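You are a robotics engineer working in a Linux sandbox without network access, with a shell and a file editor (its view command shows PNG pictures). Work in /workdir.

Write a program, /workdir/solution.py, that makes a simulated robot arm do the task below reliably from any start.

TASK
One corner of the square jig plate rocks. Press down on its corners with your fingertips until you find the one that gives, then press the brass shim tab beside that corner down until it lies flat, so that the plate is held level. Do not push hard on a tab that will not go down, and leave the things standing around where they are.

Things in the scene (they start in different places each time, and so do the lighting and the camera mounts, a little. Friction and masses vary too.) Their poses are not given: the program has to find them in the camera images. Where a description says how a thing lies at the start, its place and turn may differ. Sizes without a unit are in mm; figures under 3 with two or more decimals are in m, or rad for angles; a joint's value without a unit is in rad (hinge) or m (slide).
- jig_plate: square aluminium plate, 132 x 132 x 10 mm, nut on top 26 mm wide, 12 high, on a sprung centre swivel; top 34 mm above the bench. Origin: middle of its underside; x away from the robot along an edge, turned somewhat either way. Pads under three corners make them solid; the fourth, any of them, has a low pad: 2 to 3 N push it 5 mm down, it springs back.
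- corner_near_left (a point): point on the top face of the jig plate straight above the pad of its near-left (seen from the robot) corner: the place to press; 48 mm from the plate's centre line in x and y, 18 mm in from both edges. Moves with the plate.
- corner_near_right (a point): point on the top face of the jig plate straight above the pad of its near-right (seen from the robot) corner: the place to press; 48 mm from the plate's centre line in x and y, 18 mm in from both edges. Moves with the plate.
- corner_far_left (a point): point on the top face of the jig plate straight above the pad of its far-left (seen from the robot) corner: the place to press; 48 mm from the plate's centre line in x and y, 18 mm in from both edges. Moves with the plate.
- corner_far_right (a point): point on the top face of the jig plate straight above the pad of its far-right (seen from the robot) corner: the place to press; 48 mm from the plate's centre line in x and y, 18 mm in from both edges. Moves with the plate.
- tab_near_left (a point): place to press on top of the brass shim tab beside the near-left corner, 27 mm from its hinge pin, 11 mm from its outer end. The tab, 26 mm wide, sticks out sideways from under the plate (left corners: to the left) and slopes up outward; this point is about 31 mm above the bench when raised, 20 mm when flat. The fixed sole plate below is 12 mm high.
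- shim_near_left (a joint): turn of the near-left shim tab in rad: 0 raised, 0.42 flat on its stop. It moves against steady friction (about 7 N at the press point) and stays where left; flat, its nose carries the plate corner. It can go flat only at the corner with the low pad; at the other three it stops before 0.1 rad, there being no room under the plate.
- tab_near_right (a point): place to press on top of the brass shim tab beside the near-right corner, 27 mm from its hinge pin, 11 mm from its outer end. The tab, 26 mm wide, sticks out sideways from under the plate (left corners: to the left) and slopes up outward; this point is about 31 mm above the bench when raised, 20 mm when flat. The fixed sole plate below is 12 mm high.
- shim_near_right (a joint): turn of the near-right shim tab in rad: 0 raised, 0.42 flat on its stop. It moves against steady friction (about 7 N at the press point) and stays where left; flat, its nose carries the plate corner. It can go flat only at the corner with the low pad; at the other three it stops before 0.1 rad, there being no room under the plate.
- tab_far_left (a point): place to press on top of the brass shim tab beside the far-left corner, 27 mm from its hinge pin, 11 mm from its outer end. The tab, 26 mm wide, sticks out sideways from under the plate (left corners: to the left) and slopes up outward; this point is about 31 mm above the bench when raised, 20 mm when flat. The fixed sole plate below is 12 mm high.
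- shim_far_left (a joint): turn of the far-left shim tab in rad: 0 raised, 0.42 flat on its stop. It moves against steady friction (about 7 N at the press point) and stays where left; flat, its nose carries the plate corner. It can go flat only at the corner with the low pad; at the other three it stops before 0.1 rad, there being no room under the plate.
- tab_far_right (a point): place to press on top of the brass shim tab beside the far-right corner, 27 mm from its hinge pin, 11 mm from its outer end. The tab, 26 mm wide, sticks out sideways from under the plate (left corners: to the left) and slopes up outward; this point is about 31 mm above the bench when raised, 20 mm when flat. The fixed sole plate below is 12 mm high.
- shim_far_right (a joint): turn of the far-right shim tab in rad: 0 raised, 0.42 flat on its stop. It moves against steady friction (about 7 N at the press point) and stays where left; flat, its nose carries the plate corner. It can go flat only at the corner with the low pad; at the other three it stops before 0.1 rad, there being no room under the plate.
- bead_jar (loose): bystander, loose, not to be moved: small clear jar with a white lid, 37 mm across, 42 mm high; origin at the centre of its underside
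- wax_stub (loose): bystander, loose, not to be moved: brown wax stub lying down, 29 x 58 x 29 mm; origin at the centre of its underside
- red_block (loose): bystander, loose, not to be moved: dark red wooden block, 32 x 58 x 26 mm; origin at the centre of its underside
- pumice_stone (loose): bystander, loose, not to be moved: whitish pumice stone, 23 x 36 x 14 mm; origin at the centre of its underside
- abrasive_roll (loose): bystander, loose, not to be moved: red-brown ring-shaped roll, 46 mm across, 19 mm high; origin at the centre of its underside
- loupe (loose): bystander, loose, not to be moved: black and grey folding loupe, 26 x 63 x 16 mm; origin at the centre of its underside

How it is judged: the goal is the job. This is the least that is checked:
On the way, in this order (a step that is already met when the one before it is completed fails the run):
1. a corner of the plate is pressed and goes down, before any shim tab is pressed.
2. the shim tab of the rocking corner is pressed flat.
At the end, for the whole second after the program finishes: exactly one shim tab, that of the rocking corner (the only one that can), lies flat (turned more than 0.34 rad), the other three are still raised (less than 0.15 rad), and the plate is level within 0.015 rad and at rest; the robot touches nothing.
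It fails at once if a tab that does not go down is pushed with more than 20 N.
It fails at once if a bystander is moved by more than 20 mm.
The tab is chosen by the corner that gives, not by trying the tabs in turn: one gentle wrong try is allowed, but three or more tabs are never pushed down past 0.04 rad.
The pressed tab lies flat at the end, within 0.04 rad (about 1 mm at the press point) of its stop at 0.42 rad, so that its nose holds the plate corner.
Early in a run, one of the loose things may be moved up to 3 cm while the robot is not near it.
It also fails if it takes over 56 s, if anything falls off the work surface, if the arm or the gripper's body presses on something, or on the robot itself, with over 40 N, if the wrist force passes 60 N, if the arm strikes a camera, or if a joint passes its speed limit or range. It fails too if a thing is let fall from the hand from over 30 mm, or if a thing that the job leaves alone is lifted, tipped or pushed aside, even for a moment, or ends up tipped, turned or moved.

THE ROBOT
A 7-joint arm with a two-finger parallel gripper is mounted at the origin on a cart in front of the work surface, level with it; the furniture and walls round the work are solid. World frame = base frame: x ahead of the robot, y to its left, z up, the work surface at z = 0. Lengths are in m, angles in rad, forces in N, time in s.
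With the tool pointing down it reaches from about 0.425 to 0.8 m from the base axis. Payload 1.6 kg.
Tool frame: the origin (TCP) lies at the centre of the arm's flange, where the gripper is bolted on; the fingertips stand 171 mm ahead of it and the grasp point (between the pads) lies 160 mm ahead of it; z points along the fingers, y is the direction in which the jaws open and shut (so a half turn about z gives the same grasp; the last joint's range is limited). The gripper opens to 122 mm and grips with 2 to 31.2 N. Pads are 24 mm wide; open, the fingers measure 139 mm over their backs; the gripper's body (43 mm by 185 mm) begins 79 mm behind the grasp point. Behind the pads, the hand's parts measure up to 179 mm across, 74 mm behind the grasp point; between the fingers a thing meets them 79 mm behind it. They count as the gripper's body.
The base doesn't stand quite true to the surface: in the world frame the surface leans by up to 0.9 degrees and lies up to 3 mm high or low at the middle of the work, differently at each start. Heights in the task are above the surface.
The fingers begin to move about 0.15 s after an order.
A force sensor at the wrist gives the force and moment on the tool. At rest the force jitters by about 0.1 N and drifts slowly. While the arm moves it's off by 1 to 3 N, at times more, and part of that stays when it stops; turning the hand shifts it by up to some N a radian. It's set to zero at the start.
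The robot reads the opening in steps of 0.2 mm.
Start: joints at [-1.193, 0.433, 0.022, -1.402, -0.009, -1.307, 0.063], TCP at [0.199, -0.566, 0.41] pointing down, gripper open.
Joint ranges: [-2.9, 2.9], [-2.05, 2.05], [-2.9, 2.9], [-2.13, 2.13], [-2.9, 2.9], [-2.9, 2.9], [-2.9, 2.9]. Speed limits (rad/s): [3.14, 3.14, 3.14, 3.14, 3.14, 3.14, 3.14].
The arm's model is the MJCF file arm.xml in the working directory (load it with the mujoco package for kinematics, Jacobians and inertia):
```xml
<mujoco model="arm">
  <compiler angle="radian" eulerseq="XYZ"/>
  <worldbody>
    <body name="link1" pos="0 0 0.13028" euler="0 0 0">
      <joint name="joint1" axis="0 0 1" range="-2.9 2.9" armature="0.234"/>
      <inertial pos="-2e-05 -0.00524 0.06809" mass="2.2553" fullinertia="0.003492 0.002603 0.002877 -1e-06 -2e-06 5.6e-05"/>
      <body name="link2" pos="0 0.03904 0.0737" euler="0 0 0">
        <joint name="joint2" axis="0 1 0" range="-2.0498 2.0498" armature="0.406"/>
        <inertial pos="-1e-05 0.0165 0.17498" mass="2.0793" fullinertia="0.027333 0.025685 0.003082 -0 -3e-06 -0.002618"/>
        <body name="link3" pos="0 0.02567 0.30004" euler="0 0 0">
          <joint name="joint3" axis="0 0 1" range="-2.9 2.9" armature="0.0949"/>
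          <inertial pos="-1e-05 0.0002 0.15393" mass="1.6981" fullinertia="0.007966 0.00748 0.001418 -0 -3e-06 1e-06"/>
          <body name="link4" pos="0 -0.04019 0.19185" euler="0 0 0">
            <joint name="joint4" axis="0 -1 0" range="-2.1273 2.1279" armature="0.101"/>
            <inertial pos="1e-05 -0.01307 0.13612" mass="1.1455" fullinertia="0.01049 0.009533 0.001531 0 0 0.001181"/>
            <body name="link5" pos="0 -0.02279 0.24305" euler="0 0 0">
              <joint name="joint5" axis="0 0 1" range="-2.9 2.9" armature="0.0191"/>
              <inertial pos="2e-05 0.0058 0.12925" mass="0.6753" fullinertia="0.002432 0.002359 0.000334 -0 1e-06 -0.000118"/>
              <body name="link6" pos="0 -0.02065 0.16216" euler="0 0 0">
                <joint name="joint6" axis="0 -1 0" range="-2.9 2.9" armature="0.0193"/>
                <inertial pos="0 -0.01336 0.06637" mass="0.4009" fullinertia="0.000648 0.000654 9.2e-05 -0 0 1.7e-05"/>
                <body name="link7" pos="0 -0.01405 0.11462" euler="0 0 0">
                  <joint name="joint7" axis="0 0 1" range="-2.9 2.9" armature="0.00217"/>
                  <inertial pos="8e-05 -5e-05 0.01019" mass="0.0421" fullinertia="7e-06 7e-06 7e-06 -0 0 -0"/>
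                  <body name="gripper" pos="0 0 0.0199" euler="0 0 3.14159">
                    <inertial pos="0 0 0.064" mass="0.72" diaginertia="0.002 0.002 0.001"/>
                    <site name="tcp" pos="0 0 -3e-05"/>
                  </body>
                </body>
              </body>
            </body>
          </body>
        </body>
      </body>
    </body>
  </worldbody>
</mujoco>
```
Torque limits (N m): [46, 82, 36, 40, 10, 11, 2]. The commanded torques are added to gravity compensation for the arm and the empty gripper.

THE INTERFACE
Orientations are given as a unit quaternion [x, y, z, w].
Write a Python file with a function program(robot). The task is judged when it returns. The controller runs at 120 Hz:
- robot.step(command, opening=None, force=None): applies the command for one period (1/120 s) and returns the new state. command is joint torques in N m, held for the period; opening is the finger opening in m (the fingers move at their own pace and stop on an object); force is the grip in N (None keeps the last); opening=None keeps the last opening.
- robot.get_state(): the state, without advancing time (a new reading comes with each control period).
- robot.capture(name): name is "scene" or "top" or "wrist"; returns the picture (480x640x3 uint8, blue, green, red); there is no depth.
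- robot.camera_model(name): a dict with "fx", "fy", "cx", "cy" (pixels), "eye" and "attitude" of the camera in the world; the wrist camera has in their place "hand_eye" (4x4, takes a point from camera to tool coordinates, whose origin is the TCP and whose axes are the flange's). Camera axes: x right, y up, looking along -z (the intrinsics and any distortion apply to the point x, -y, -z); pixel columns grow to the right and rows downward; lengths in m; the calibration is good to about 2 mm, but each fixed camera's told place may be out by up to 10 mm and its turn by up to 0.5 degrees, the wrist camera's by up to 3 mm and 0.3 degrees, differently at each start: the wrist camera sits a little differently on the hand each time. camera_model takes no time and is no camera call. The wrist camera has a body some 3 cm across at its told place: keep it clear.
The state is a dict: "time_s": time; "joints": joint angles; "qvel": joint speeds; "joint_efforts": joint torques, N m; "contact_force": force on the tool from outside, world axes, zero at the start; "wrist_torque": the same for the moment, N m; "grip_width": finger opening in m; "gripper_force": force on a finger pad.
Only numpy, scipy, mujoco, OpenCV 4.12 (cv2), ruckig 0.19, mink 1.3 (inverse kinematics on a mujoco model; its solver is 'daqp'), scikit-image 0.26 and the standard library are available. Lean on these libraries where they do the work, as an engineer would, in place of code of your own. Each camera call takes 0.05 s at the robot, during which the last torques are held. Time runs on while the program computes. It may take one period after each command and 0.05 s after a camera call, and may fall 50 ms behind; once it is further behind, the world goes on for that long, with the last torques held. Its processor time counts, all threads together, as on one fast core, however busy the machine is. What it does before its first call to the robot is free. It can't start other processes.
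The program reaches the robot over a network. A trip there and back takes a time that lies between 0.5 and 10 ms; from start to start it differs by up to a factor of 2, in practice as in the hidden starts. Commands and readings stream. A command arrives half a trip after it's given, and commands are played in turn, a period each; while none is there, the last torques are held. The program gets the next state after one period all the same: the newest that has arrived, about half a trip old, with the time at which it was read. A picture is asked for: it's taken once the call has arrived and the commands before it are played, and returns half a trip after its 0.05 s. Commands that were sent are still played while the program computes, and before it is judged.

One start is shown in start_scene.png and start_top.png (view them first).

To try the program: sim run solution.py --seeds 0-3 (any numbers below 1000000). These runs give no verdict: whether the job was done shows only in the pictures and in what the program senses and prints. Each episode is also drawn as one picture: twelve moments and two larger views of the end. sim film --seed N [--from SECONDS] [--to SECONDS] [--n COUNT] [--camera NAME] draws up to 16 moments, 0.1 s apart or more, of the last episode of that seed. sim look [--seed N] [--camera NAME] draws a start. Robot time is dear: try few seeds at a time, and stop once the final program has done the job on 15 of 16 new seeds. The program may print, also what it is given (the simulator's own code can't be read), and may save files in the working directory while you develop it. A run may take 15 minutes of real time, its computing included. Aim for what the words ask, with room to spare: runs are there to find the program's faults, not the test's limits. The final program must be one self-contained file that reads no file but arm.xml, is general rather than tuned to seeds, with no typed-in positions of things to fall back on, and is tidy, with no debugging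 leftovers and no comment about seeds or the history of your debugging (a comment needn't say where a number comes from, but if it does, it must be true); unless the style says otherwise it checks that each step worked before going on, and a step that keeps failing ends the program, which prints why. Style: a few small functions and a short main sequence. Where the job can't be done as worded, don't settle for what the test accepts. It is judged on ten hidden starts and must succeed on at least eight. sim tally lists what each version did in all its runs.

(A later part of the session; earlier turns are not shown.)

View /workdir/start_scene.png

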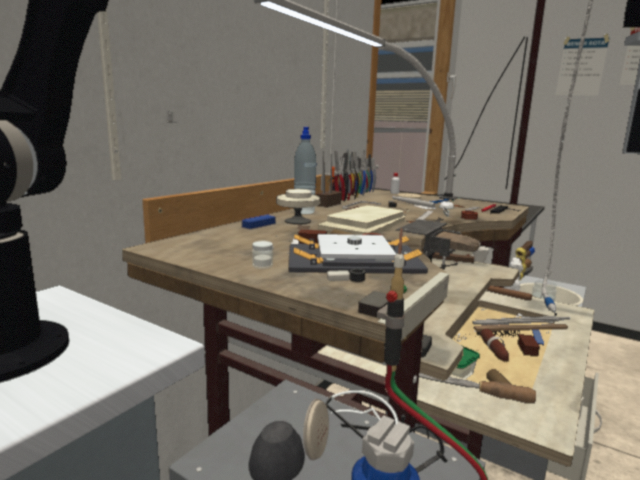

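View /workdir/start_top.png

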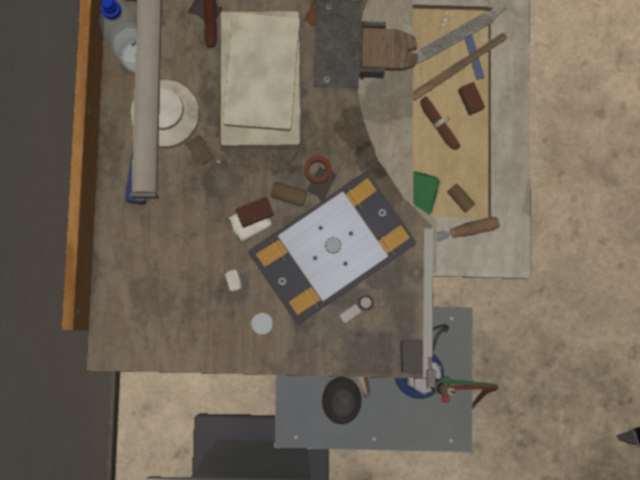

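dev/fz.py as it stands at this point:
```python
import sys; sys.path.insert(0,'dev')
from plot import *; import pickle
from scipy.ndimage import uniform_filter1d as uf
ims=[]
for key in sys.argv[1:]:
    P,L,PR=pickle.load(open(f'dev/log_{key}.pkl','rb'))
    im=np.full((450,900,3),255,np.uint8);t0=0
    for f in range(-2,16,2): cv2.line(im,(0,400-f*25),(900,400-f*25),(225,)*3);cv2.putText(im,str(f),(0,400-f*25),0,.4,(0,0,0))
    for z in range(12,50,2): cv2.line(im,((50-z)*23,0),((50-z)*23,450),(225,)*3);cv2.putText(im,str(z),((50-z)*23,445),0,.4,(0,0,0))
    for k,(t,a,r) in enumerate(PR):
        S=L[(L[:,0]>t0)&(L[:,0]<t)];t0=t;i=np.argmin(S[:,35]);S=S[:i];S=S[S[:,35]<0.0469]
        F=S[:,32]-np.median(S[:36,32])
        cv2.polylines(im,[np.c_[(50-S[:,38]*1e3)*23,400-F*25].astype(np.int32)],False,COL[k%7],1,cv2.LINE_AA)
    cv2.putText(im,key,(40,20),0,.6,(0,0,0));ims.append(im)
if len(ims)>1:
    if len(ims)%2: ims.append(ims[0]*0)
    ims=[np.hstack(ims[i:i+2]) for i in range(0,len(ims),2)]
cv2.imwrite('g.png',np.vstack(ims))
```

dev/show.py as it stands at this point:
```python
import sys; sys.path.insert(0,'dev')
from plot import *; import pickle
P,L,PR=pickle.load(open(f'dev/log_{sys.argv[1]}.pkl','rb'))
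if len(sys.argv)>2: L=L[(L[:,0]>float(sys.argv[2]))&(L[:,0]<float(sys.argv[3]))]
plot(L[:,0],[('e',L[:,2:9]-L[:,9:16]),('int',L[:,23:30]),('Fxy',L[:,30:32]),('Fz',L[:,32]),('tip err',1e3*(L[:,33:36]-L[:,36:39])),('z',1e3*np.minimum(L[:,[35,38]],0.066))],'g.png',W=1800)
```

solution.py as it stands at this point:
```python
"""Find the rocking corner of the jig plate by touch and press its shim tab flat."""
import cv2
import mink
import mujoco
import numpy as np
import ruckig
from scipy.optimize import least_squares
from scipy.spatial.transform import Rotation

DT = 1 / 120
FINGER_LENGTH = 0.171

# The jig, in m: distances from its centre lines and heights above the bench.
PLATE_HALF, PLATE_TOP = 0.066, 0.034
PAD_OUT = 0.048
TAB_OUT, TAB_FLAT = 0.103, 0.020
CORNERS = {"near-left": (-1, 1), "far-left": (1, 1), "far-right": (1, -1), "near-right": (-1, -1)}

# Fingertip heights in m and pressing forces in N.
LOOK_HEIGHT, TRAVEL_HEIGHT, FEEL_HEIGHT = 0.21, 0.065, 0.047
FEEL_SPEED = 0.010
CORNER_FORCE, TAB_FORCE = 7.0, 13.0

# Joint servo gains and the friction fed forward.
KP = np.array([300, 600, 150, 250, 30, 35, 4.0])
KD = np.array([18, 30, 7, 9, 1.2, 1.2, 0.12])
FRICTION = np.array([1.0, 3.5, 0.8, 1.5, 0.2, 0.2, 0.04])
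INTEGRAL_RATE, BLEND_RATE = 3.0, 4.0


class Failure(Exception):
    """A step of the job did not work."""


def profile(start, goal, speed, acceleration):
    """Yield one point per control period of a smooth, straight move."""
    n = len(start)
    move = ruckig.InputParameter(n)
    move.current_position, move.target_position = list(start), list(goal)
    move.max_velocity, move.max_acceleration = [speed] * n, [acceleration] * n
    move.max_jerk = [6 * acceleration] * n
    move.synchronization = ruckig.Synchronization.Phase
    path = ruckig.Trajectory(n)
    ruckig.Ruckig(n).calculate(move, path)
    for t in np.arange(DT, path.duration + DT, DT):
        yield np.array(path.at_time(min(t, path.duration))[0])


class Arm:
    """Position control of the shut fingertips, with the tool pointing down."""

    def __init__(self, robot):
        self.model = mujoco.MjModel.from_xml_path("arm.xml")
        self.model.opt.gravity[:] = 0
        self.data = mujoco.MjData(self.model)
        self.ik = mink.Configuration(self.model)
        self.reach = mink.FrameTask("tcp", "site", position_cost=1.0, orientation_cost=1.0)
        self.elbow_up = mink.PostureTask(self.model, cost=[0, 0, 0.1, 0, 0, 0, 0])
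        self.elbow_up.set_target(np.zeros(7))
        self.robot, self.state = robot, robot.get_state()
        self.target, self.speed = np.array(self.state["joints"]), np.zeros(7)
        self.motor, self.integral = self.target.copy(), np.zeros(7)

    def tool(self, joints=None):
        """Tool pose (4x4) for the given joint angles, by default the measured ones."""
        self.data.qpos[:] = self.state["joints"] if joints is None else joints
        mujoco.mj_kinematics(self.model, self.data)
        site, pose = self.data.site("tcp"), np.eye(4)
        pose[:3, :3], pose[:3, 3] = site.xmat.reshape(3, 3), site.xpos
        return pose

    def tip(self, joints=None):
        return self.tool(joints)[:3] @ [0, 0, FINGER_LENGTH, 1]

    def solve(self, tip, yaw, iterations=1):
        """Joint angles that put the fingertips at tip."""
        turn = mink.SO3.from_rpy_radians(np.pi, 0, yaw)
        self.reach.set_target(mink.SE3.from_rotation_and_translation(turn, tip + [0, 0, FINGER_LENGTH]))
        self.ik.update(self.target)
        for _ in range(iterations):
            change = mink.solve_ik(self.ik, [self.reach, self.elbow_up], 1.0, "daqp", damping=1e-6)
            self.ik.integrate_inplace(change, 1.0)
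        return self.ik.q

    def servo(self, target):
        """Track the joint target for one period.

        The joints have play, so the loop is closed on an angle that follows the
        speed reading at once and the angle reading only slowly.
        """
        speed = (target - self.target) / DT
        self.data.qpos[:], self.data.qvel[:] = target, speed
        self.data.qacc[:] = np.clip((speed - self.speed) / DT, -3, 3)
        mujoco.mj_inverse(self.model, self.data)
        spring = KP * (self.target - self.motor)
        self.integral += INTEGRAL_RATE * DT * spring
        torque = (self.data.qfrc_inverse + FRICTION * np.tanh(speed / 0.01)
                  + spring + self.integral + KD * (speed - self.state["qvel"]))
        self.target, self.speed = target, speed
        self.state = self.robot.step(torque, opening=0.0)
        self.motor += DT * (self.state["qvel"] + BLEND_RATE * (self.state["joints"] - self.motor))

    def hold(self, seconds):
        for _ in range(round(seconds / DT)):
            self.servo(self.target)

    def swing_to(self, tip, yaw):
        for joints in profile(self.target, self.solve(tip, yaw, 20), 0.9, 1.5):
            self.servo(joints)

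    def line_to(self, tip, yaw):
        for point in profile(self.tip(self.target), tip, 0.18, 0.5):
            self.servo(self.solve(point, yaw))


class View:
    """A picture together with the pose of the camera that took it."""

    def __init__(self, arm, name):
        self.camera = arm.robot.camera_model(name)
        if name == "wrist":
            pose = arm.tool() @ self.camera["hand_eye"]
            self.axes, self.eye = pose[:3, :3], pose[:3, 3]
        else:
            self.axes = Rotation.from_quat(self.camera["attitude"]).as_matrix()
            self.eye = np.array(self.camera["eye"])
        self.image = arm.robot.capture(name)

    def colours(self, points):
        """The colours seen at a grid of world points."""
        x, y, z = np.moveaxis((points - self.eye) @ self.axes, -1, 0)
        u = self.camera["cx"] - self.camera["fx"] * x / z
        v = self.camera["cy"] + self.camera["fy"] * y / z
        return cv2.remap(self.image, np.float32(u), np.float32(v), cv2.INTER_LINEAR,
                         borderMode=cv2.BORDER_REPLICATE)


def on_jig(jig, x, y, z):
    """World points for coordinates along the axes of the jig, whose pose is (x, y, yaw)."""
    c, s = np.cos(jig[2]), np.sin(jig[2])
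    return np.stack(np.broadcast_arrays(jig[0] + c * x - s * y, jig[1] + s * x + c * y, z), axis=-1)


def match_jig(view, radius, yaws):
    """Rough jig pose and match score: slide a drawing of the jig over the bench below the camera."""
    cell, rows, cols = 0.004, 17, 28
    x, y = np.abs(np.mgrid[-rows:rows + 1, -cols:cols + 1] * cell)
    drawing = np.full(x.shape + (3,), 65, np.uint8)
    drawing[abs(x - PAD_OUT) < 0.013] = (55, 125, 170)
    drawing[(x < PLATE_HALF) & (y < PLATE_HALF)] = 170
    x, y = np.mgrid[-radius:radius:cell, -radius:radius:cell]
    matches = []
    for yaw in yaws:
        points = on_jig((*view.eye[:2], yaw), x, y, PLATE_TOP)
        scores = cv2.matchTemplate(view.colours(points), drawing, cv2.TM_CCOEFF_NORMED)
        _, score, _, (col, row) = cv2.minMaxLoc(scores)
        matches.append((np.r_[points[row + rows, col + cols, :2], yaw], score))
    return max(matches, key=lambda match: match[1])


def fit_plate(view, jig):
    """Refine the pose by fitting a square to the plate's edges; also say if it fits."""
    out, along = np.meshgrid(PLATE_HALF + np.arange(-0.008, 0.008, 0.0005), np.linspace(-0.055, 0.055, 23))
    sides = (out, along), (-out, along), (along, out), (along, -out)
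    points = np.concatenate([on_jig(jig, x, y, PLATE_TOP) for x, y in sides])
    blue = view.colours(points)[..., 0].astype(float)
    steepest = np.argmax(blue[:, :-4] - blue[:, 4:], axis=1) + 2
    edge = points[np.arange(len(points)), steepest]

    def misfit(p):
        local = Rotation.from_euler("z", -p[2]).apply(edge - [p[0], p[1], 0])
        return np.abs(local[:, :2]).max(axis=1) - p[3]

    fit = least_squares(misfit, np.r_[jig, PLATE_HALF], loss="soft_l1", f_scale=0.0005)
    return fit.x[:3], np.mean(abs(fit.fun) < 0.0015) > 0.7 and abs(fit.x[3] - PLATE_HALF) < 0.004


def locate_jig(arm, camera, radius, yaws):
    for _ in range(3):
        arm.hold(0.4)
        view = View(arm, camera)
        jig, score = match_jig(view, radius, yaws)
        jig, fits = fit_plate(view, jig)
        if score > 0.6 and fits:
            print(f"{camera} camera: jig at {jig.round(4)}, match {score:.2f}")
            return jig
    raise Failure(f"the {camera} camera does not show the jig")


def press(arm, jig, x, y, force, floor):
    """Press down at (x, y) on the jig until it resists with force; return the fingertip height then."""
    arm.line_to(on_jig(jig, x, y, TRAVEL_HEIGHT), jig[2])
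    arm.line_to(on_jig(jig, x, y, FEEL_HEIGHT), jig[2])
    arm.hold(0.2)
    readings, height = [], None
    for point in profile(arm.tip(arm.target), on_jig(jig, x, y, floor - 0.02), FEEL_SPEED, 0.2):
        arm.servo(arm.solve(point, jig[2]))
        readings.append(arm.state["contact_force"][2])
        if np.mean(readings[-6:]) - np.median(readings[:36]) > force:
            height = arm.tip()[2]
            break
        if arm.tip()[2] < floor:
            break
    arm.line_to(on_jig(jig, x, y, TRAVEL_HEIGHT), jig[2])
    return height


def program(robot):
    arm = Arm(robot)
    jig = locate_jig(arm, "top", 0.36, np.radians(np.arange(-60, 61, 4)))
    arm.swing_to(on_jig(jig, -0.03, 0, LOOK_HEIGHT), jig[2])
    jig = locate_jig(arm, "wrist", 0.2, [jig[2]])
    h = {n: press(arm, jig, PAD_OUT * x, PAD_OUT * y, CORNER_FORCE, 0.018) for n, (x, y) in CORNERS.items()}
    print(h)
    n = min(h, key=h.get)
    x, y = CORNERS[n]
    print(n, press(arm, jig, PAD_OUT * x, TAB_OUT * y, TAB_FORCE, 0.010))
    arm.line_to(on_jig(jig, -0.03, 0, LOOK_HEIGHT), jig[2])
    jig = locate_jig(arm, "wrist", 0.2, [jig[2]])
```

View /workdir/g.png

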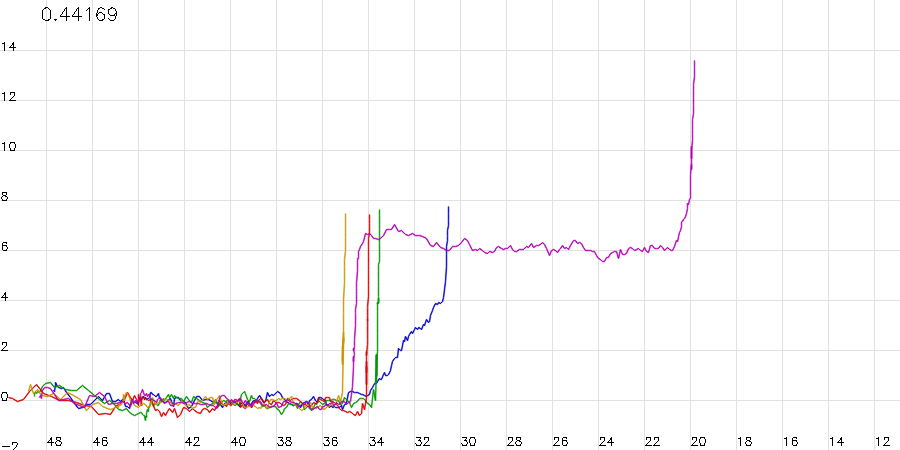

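```bash
cd /workdir; python - <<'E'
s=open('solution.py').read()
def rep(a,b):
    global s
    assert a in s,a
    s=s.replace(a,b)
rep('''PAD_OUT = 0.048
TAB_OUT, TAB_FLAT = 0.103, 0.020
''','''PAD_OUT = 0.048
TAB_OUT, TAB_FLAT = 0.105, 0.020
TAB_SLANT = 0.24  # a tab's press point moves this far outward for each unit it goes down
TAB_DROP = 0.0105  # fingertip height on the sunken corner less that on its flat tab
''')
rep('''# Fingertip heights in m and pressing forces in N.
LOOK_HEIGHT, TRAVEL_HEIGHT, FEEL_HEIGHT = 0.21, 0.065, 0.047
FEEL_SPEED = 0.010
CORNER_FORCE, TAB_FORCE = 7.0, 13.0
''','''# Fingertip heights in m, feeling speed in m/s and forces in N.
LOOK_HEIGHT, PARK_HEIGHT, TRAVEL_HEIGHT, FEEL_HEIGHT = 0.21, 0.11, 0.062, 0.049
FEEL_SPEED = 0.010
TOUCH_FORCE, CORNER_FORCE, TAB_FORCE = 1.0, 7.0, 13.0
MIN_GIVE = 0.001  # a corner that sinks this far under the fingertips is the rocking one
''')
rep("[1.0, 3.5, 0.8, 1.5, 0.2, 0.2, 0.04]","[1.5, 4.5, 0.8, 1.8, 0.2, 0.2, 0.04]")
rep('''        self.data = mujoco.MjData(self.model)
''','''        self.model.jnt_range[:] *= 0.97
        self.data = mujoco.MjData(self.model)
''')
rep("position_cost=1.0, orientation_cost=1.0","position_cost=50.0, orientation_cost=1.0")
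rep('''"""Joint angles that put the fingertips at tip."""''','''"""Joint angles that put the fingertips at tip; the tool leans only if a joint range demands it."""''')
# control the fingertip itself so that leaning keeps it in place
rep('''        self.model = mujoco.MjModel.from_xml_path("arm.xml")
''','''        spec = mujoco.MjSpec.from_file("arm.xml")
        spec.body("gripper").add_site(name="tip", pos=[0, 0, FINGER_LENGTH])
        self.model = spec.compile()
''')
rep('FrameTask("tcp"','FrameTask("tip"')
rep("(turn, tip + [0, 0, FINGER_LENGTH])","(turn, tip)")
rep('''            self.servo(joints)

''','''            self.servo(joints)
        self.settle()

''')
rep('''    def swing_to(''','''    def settle(self):
        """Wait until the fingertips have reached their target."""
        for _ in range(10):
            self.hold(0.2)
            if np.linalg.norm(self.tip() - self.tip(self.target)) < 0.004:
                return
        raise Failure("the arm does not reach its target")

    def swing_to(''')
s=s[:s.index("def press(")]+'''def press(arm, jig, x, y, z, force, slant=0.0):
    """Feel down towards the jig point (x, y, z) until it resists with force, then lift off.

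    The path goes outward in y by slant for each unit down. Returns the fingertip
    height at that force and how far the fingertips sank after they first touched.
    """
    def path_at(height):
        return on_jig(jig, x, y + np.sign(y) * slant * (z - height), height)

    arm.line_to(path_at(TRAVEL_HEIGHT), jig[2])
    arm.line_to(path_at(FEEL_HEIGHT), jig[2])
    arm.settle()
    heights, readings, resisted = [], [], False
    for point in profile(path_at(FEEL_HEIGHT), path_at(z - 0.020), FEEL_SPEED, 0.2):
        arm.servo(arm.solve(point, jig[2]))
        heights.append(arm.tip()[2])
        readings.append(arm.state["contact_force"][2])
        zero = np.median(readings[:72])
        resisted = np.mean(readings[-6:]) - zero > force
        if resisted:
            break
    arm.integral[:] = 0
    arm.line_to(arm.tip(arm.target) * [1, 1, 0] + [0, 0, TRAVEL_HEIGHT], jig[2])
    if not resisted:
        raise Failure("the fingertips met nothing where the jig should be")
    last_free = np.flatnonzero(np.array(readings) - zero < TOUCH_FORCE)[-1]
    return heights[-1], heights[last_free] - heights[-1]


def find_rocking_corner(arm, jig):
    """Press the corners in turn until one gives twice running; return its name and sunken height."""
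    for name in 2 * list(CORNERS):
        x, y = PAD_OUT * np.array(CORNERS[name])
        for _ in range(2):
            height, give = press(arm, jig, x, y, PLATE_TOP, CORNER_FORCE)
            print(f"{name} corner: sank {give * 1e3:.1f} mm to {height * 1e3:.1f} mm")
            if give < MIN_GIVE:
                break
        else:
            return name, height
    raise Failure("no corner of the plate gives")


def flatten_tab(arm, jig, name, corner_height):
    """Press the named tab onto its stop, and check by its height that it lies flat."""
    x, y = np.multiply(CORNERS[name], (PAD_OUT, TAB_OUT))
    flat = corner_height - TAB_DROP
    for _ in range(2):
        height, give = press(arm, jig, x, y, flat, TAB_FORCE, TAB_SLANT)
        print(f"{name} tab: sank {give * 1e3:.1f} mm to {height * 1e3:.1f} mm (flat is about {flat * 1e3:.1f})")
        if abs(height - flat) < 0.002:
            return
    raise Failure(f"the {name} tab does not go flat under {TAB_FORCE:.0f} N")


def program(robot):
    arm = Arm(robot)
    try:
        jig = locate_jig(arm, "top", 0.36, np.radians(np.arange(-60, 61, 4)))
        arm.swing_to(on_jig(jig, -0.03, 0, LOOK_HEIGHT), jig[2])
        jig = locate_jig(arm, "wrist", 0.2, [jig[2]])
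        name, corner_height = find_rocking_corner(arm, jig)
        flatten_tab(arm, jig, name, corner_height)
        arm.line_to(on_jig(jig, 0, 0, PARK_HEIGHT), jig[2])
        print(f"Done: the {name} tab lies flat.")
    except Failure as reason:
        print(f"Stopped: {reason}.")
    arm.hold(0.5)
'''
rep("TAB_OUT, TAB_FLAT = 0.105, 0.020\n","TAB_OUT = 0.105\n")
open('solution.py','w').write(s)
E
python - <<'E'
from solution import *
import time
class R:
    def get_state(s): return dict(time_s=0,joints=np.array([-1.193,0.433,0.022,-1.402,-0.009,-1.307,0.063]),qvel=np.zeros(7))
    def step(s,*a,**k): return s.get_state()
np.set_printoptions(precision=3,suppress=True)
a=Arm(R())
for c in ([.46,-.1,.21],[.38,-.1,.21],[.55,-.18,.21]):
  for yaw in (-.8,0,.8):
    q=a.solve(np.array(c),yaw,20);print(q,a.tip(q),a.tool(q)[:3,2])
a.target=q
for p in ([.38,-.03,.06],[.38,-.03,.02],[.66,.03,.02]):
    t=time.process_time();a.line_to(np.array(p),.8);print(a.target,a.tip(a.target),a.tool(a.target)[:3,2],time.process_time()-t)
E
cat solution.py dev/wrap.py > t.py; sim run t.py --seeds 0,5,13
```

```text
[-0.144  0.208  0.    -1.795  0.    -1.139  0.656] [ 0.46 -0.1   0.21] [-0.  0. -1.]
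[-0.144  0.208 -0.    -1.795  0.    -1.139 -0.144] [ 0.46 -0.1   0.21] [ 0.  0. -1.]
[-0.144  0.208  0.    -1.795  0.    -1.139 -0.944] [ 0.46 -0.1   0.21] [ 0.  0. -1.]
[ 2.719 -1.758 -0.096 -1.827 -0.253 -2.813 -2.813] [ 0.379 -0.1    0.21 ] [-0.231  0.087 -0.969]
[-0.173  0.058 -0.    -1.972  0.    -1.112 -0.173] [ 0.38 -0.1   0.21] [ 0.  0. -1.]
[-0.173  0.058 -0.    -1.972  0.    -1.112 -0.973] [ 0.38 -0.1   0.21] [ 0.  0. -1.]
[-0.259  0.412 -0.    -1.509 -0.    -1.22   0.541] [ 0.55 -0.18  0.21] [ 0. -0. -1.]
[-0.259  0.412 -0.    -1.509 -0.    -1.22  -0.259] [ 0.55 -0.18  0.21] [ 0. -0. -1.]
[ 2.813 -0.397 -0.096  1.532 -2.813 -1.216 -1.333] [ 0.55 -0.18  0.21] [ 0.122  0.238 -0.964]
[ 2.813 -0.374  0.128  2.064 -2.813 -0.893 -1.237] [ 0.38 -0.03  0.06] [-0.089  0.321 -0.943] 0.03280623800000004
[ 2.813 -0.472  0.132  2.064 -2.813 -0.837 -1.254] [ 0.38 -0.03  0.02] [-0.126  0.33  -0.936] 0.01707866299999994
[ 2.813 -0.764  0.349  1.582 -2.813 -0.676 -1.135] [0.66 0.03 0.02] [ 0.203  0.411 -0.889] 0.0468611619999999
seed 0: ran (23.66 s, 0.08 s of it while the program computed)
  peaks (forces smoothed over 0.04 s; joint_speed as a share of its limit): {'wrist_N': 12.59, 'joint_speed': 0.3}
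  printed:
    top camera: jig at [ 0.543  -0.1564  0.3075], match 0.92
    wrist camera: jig at [ 0.5365 -0.1562  0.3185], match 0.92
    near-left corner: sank 0.1 mm to 36.4 mm
    far-left corner: sank 3.0 mm to 32.8 mm
    far-left corner: sank 3.1 mm to 32.8 mm
    far-left tab: sank 14.8 mm to 22.5 mm (flat is about 22.3)
    Done: the far-left tab lies flat.
    log 0.43035
seed 5: ran (25.42 s, 0.08 s of it while the program computed)
  peaks (forces smoothed over 0.04 s; joint_speed as a share of its limit): {'wrist_N': 12.59, 'joint_speed': 0.3}
  printed:
    top camera: jig at [ 0.5155 -0.0873 -0.0535], match 0.96
    wrist camera: jig at [ 0.5191 -0.0874 -0.0437], match 0.93
    near-left corner: sank 0.1 mm to 33.8 mm
    far-left corner: sank 2.9 mm to 29.6 mm
    far-left corner: sank 3.4 mm to 29.6 mm
    far-left tab: sank 14.7 mm to 19.9 mm (flat is about 19.1)
    Done: the far-left tab lies flat.
    log 0.40256
seed 13: ran (33.72 s, 0.09 s of it while the program computed)
  peaks (forces smoothed over 0.04 s; joint_speed as a share of its limit): {'wrist_N': 12.77, 'joint_speed': 0.31}
  printed:
    top camera: jig at [ 0.5467 -0.1026  0.1795], match 0.93
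    wrist camera: jig at [ 0.5351 -0.1099  0.1804], match 0.95
    near-left corner: sank 0.1 mm to 34.7 mm
    far-left corner: sank 0.1 mm to 34.0 mm
    far-right corner: sank 0.2 mm to 33.5 mm
    near-right corner: sank 3.1 mm to 30.4 mm
    near-right corner: sank 2.7 mm to 30.3 mm
    near-right tab: sank 14.5 mm to 19.4 mm (flat is about 19.8)
    Done: the near-right tab lies flat.
    log 0.44010
seed 0 drawn, picture: /workdir/pics/film_6_0.png
seed 5 drawn, picture: /workdir/pics/film_6_5.png
seed 13 drawn, picture: /workdir/pics/film_6_13.png
3 run
```

```bash
cd /workdir; python - <<'E'
s=open('solution.py').read()
s=s.replace("self.ik.integrate_inplace(change, 1.0)","self.ik.integrate_inplace(change / max(1.0, np.abs(change).max() / IK_STEP), 1.0)")
s=s.replace("self.solve(tip, yaw, 20)","self.solve(tip, yaw, 40)")
s=s.replace("FINGER_LENGTH = 0.171\n","FINGER_LENGTH = 0.171\nIK_STEP = 0.1  # rad per iteration; short steps keep the arm in its present posture\n")
open('solution.py','w').write(s)
E
python - <<'E'
from solution import *
import time,itertools
class R:
    def get_state(s): return dict(time_s=0,joints=np.array([-1.193,0.433,0.022,-1.402,-0.009,-1.307,0.063]),qvel=np.zeros(7))
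    def step(s,*a,**k): return s.get_state()
np.set_printoptions(precision=3,suppress=True)
a=Arm(R());Q=[];E=[]
for x,y,yaw in itertools.product(np.linspace(.38,.64,6),np.linspace(-.25,.05,5),np.linspace(-1,1,7)):
    q=a.solve(np.array([x,y,.21]),yaw,40);Q.append(q);E.append([np.linalg.norm(a.tip(q)-[x,y,.21]),np.linalg.norm(a.tool(q)[:2,2])])
print(np.min(Q,0),np.max(Q,0),np.max(E,0))
a.target=a.solve(np.array([.48,-.1,.21]),.5,40)
for p in ([.40,-.03,.06],[.40,-.03,.02],[.66,.03,.02]):
    a.line_to(np.array(p),.5);print(a.target,a.tip(a.target),a.tool(a.target)[:3,2])
E
python dev/fz.py 0.43035 0.40256 0.44010; cp g.png m.png; python dev/show.py 0.44010
```

View /workdir/g.png

View /workdir/m.png

View /workdir/pics/film_6_5.png

```text
[-0.509  0.033 -0.    -1.998 -0.    -1.358 -1.509] [ 0.217  0.631  0.    -1.153  0.    -1.11   1.217] [0. 0.]
[ 0.374  0.403 -0.457 -2.063  0.262 -0.751 -0.748] [ 0.4  -0.03  0.06] [-0.02   0.005 -1.   ]
[ 0.455  0.544 -0.589 -2.063  0.473 -0.695 -0.946] [ 0.4  -0.03  0.02] [-0.025  0.006 -1.   ]
[ 0.095  0.745  0.    -1.46  -0.    -0.937 -0.405] [0.66 0.03 0.02] [ 0.  0. -1.]
```

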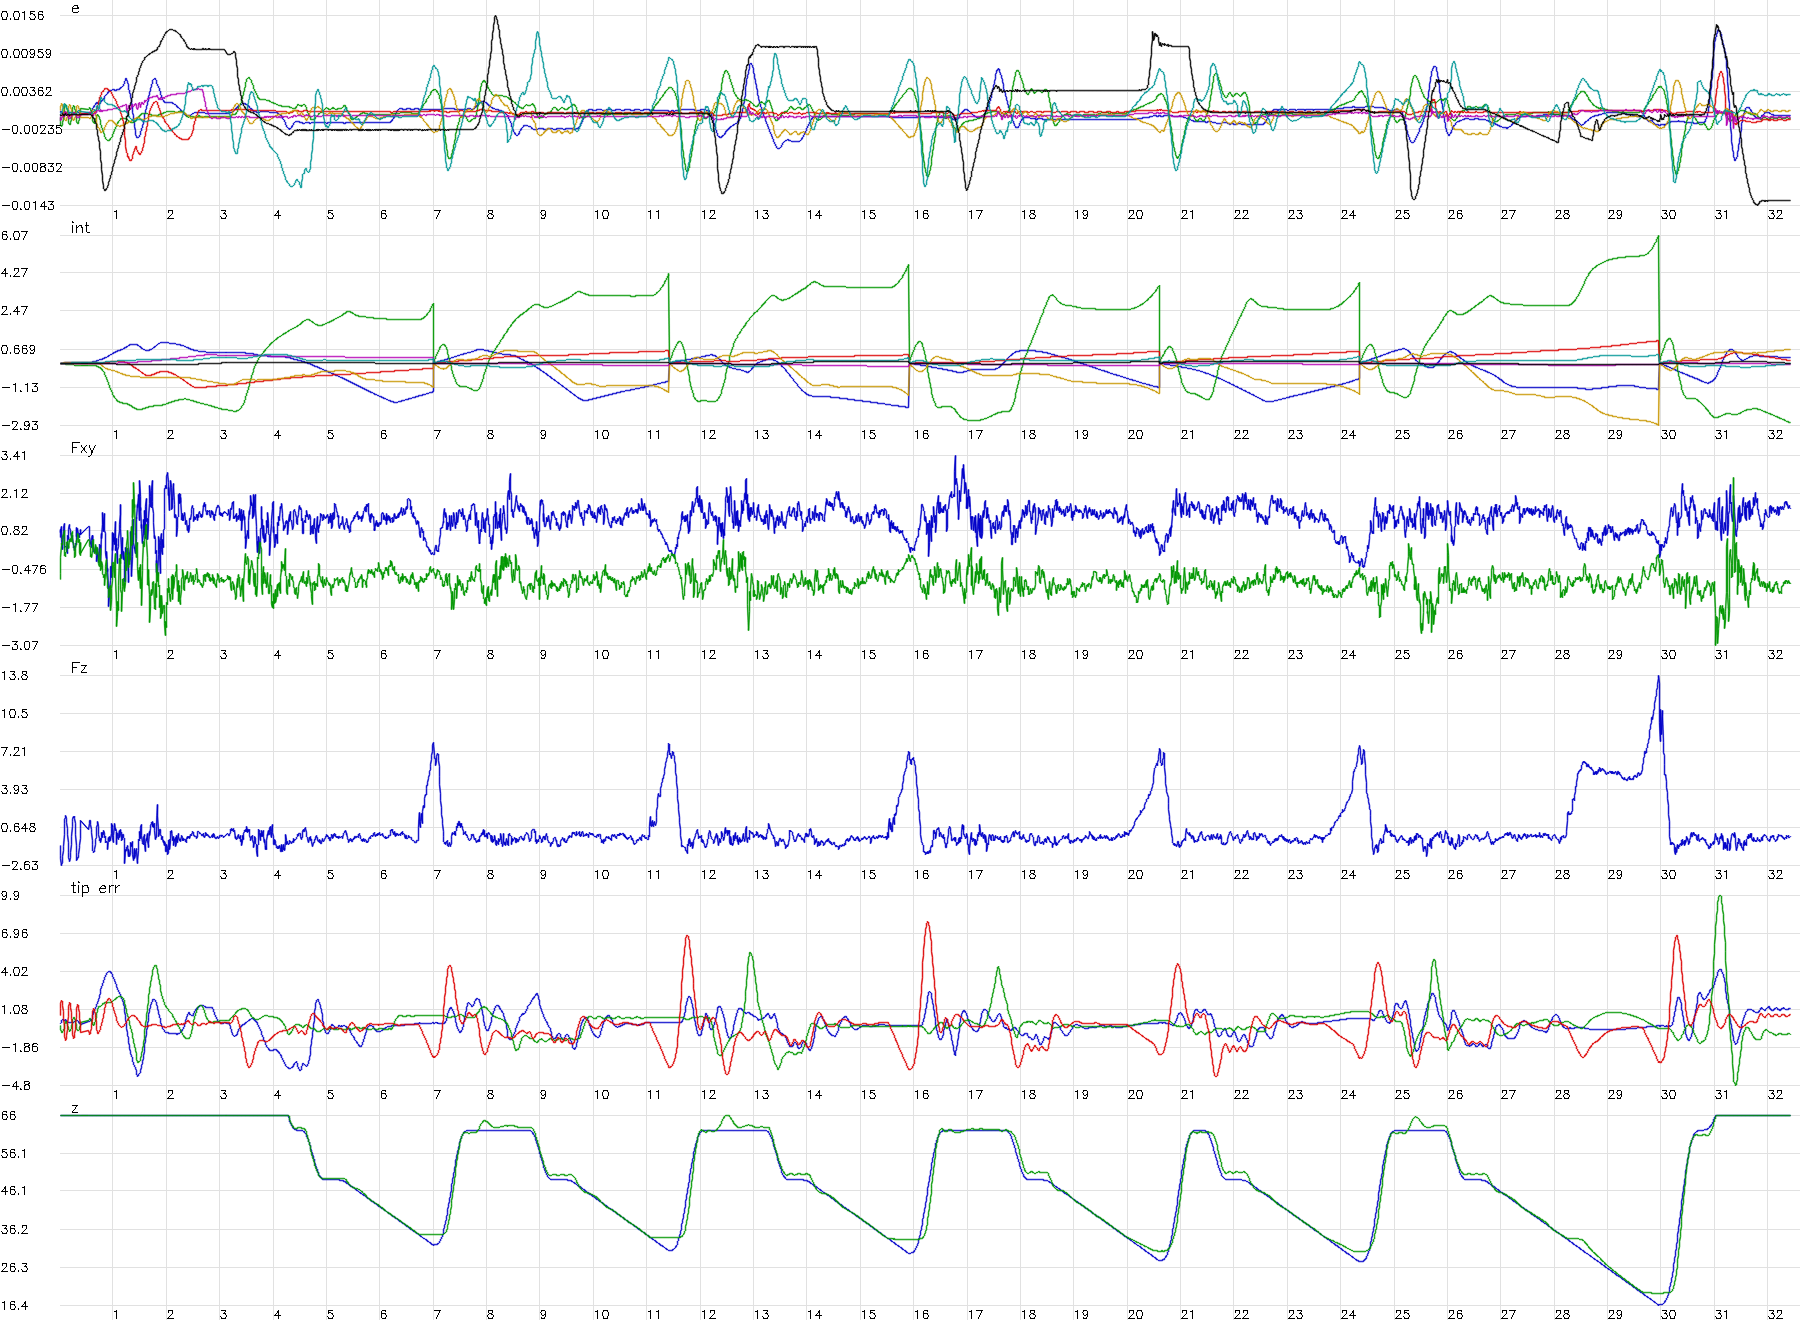

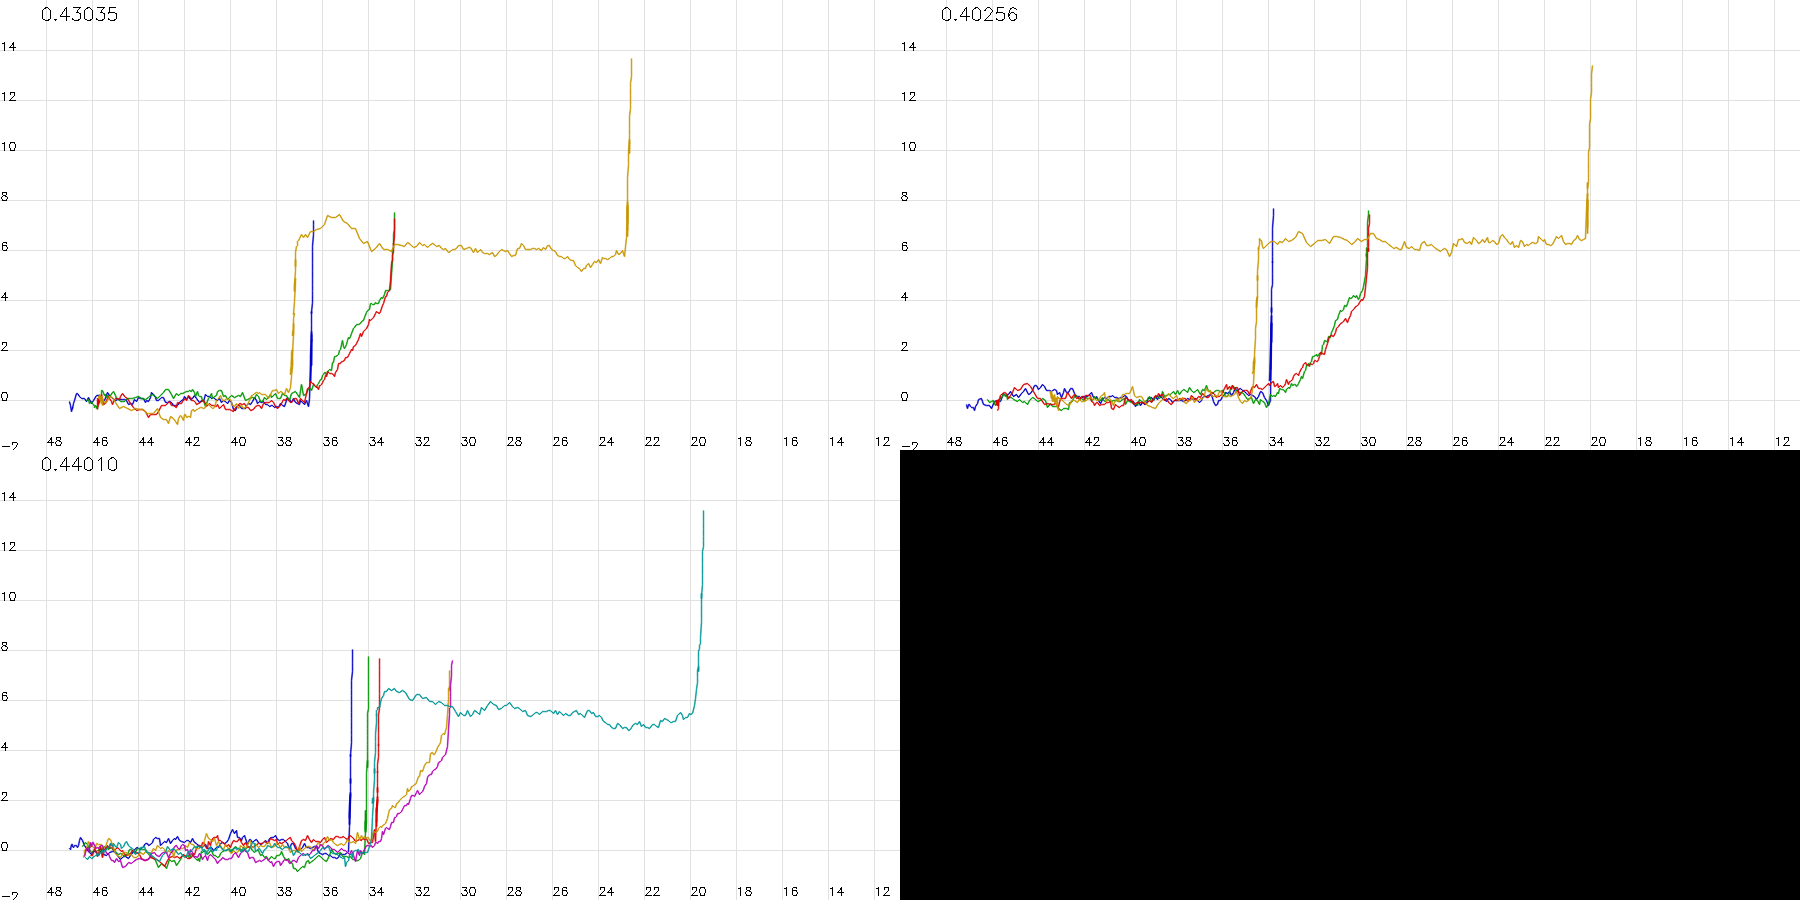

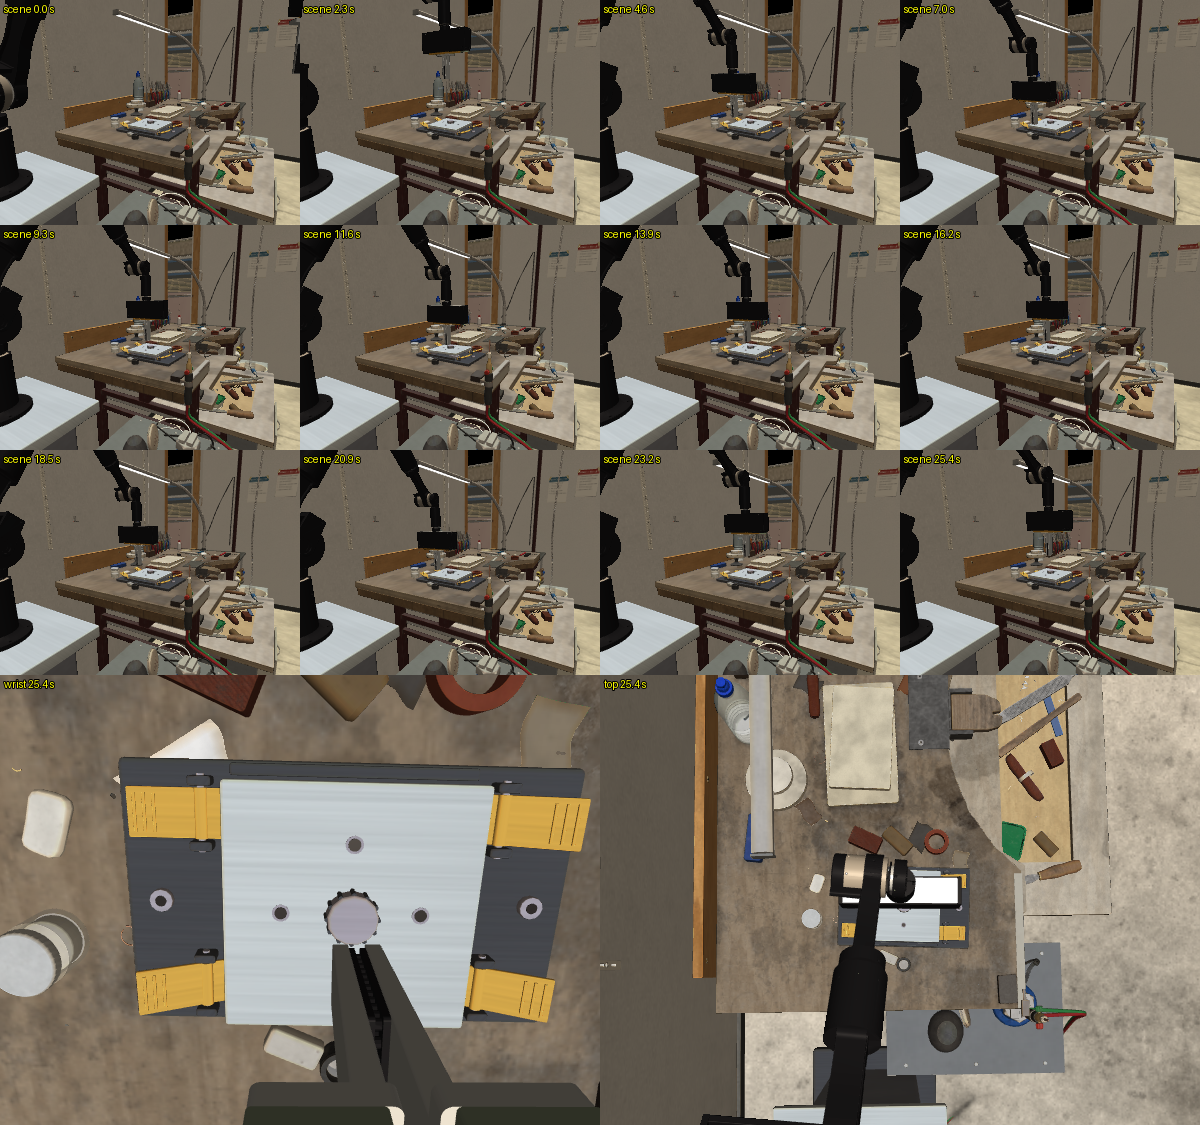

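```bash
cd /workdir; sed -i 's/cost=\[0, 0, 0.1, 0, 0, 0, 0\]/cost=[0, 0, 2.0, 0, 0, 0, 0]/' solution.py
python - <<'E'
from solution import *
import time,itertools
class R:
    def get_state(s): return dict(time_s=0,joints=np.array([-1.193,0.433,0.022,-1.402,-0.009,-1.307,0.063]),qvel=np.zeros(7))
    def step(s,*a,**k): return s.get_state()
np.set_printoptions(precision=3,suppress=True)
a=Arm(R());Q=[];E=[]
for x,y,yaw in itertools.product(np.linspace(.38,.64,6),np.linspace(-.25,.05,5),np.linspace(-1,1,7)):
    q=a.solve(np.array([x,y,.21]),yaw,40);Q.append(q);E.append([np.linalg.norm(a.tip(q)-[x,y,.21]),np.linalg.norm(a.tool(q)[:2,2])])
print(np.min(Q,0),np.max(Q,0),np.max(E,0))
a.target=a.solve(np.array([.48,-.1,.21]),.5,40)
for p in ([.40,-.03,.06],[.40,-.03,.02],[.66,.03,.02]):
    a.line_to(np.array(p),.5);print(a.target,a.tip(a.target),a.tool(a.target)[:3,2])
E
cat solution.py dev/wrap.py > t.py; cat >> t.py <<'E'
_ft=flatten_tab
def flatten_tab(arm,jig,name,h):
    _ft(arm,jig,name,h)
    for n,c in CORNERS.items():
        print("after",n,np.round(1e3*np.array(press(arm,jig,*(PAD_OUT*np.array(c)),PLATE_TOP,3.5)),2))
E
sim run t.py --seeds 12
```

```text
[-0.509  0.033 -0.    -1.998 -0.    -1.358 -1.509] [ 0.217  0.631  0.    -1.153  0.    -1.11   1.217] [0. 0.]
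[-0.006  0.349 -0.007 -2.063  0.037 -0.848 -0.539] [ 0.4  -0.03  0.06] [-0.118  0.027 -0.993]
[-0.01   0.443 -0.01  -2.063  0.052 -0.795 -0.559] [ 0.4  -0.03  0.02] [-0.158  0.036 -0.987]
[ 0.095  0.745  0.    -1.46  -0.    -0.937 -0.405] [0.66 0.03 0.02] [ 0.  0. -1.]
seed 12: ran (44.13 s, 0.07 s of it while the program computed)
  peaks (forces smoothed over 0.04 s; joint_speed as a share of its limit): {'wrist_N': 13.78, 'joint_speed': 0.3}
  printed:
    top camera: jig at [ 0.5013 -0.1425 -0.6742], match 0.96
    wrist camera: jig at [ 0.5037 -0.1498 -0.6699], match 0.96
    near-left corner: sank 0.1 mm to 35.2 mm
    far-left corner: sank 0.2 mm to 36.3 mm
    far-right corner: sank 3.0 mm to 32.4 mm
    far-right corner: sank 3.3 mm to 32.4 mm
    far-right tab: sank 12.6 mm to 21.8 mm (flat is about 21.9)
    after near-left [35.22  0.06]
    after far-left [36.4   0.07]
    after far-right [36.44  0.15]
    after near-right [35.21  0.05]
    Done: the far-right tab lies flat.
    log 0.39287
seed 12 drawn, picture: /workdir/pics/film_7_12.png
1 run
```

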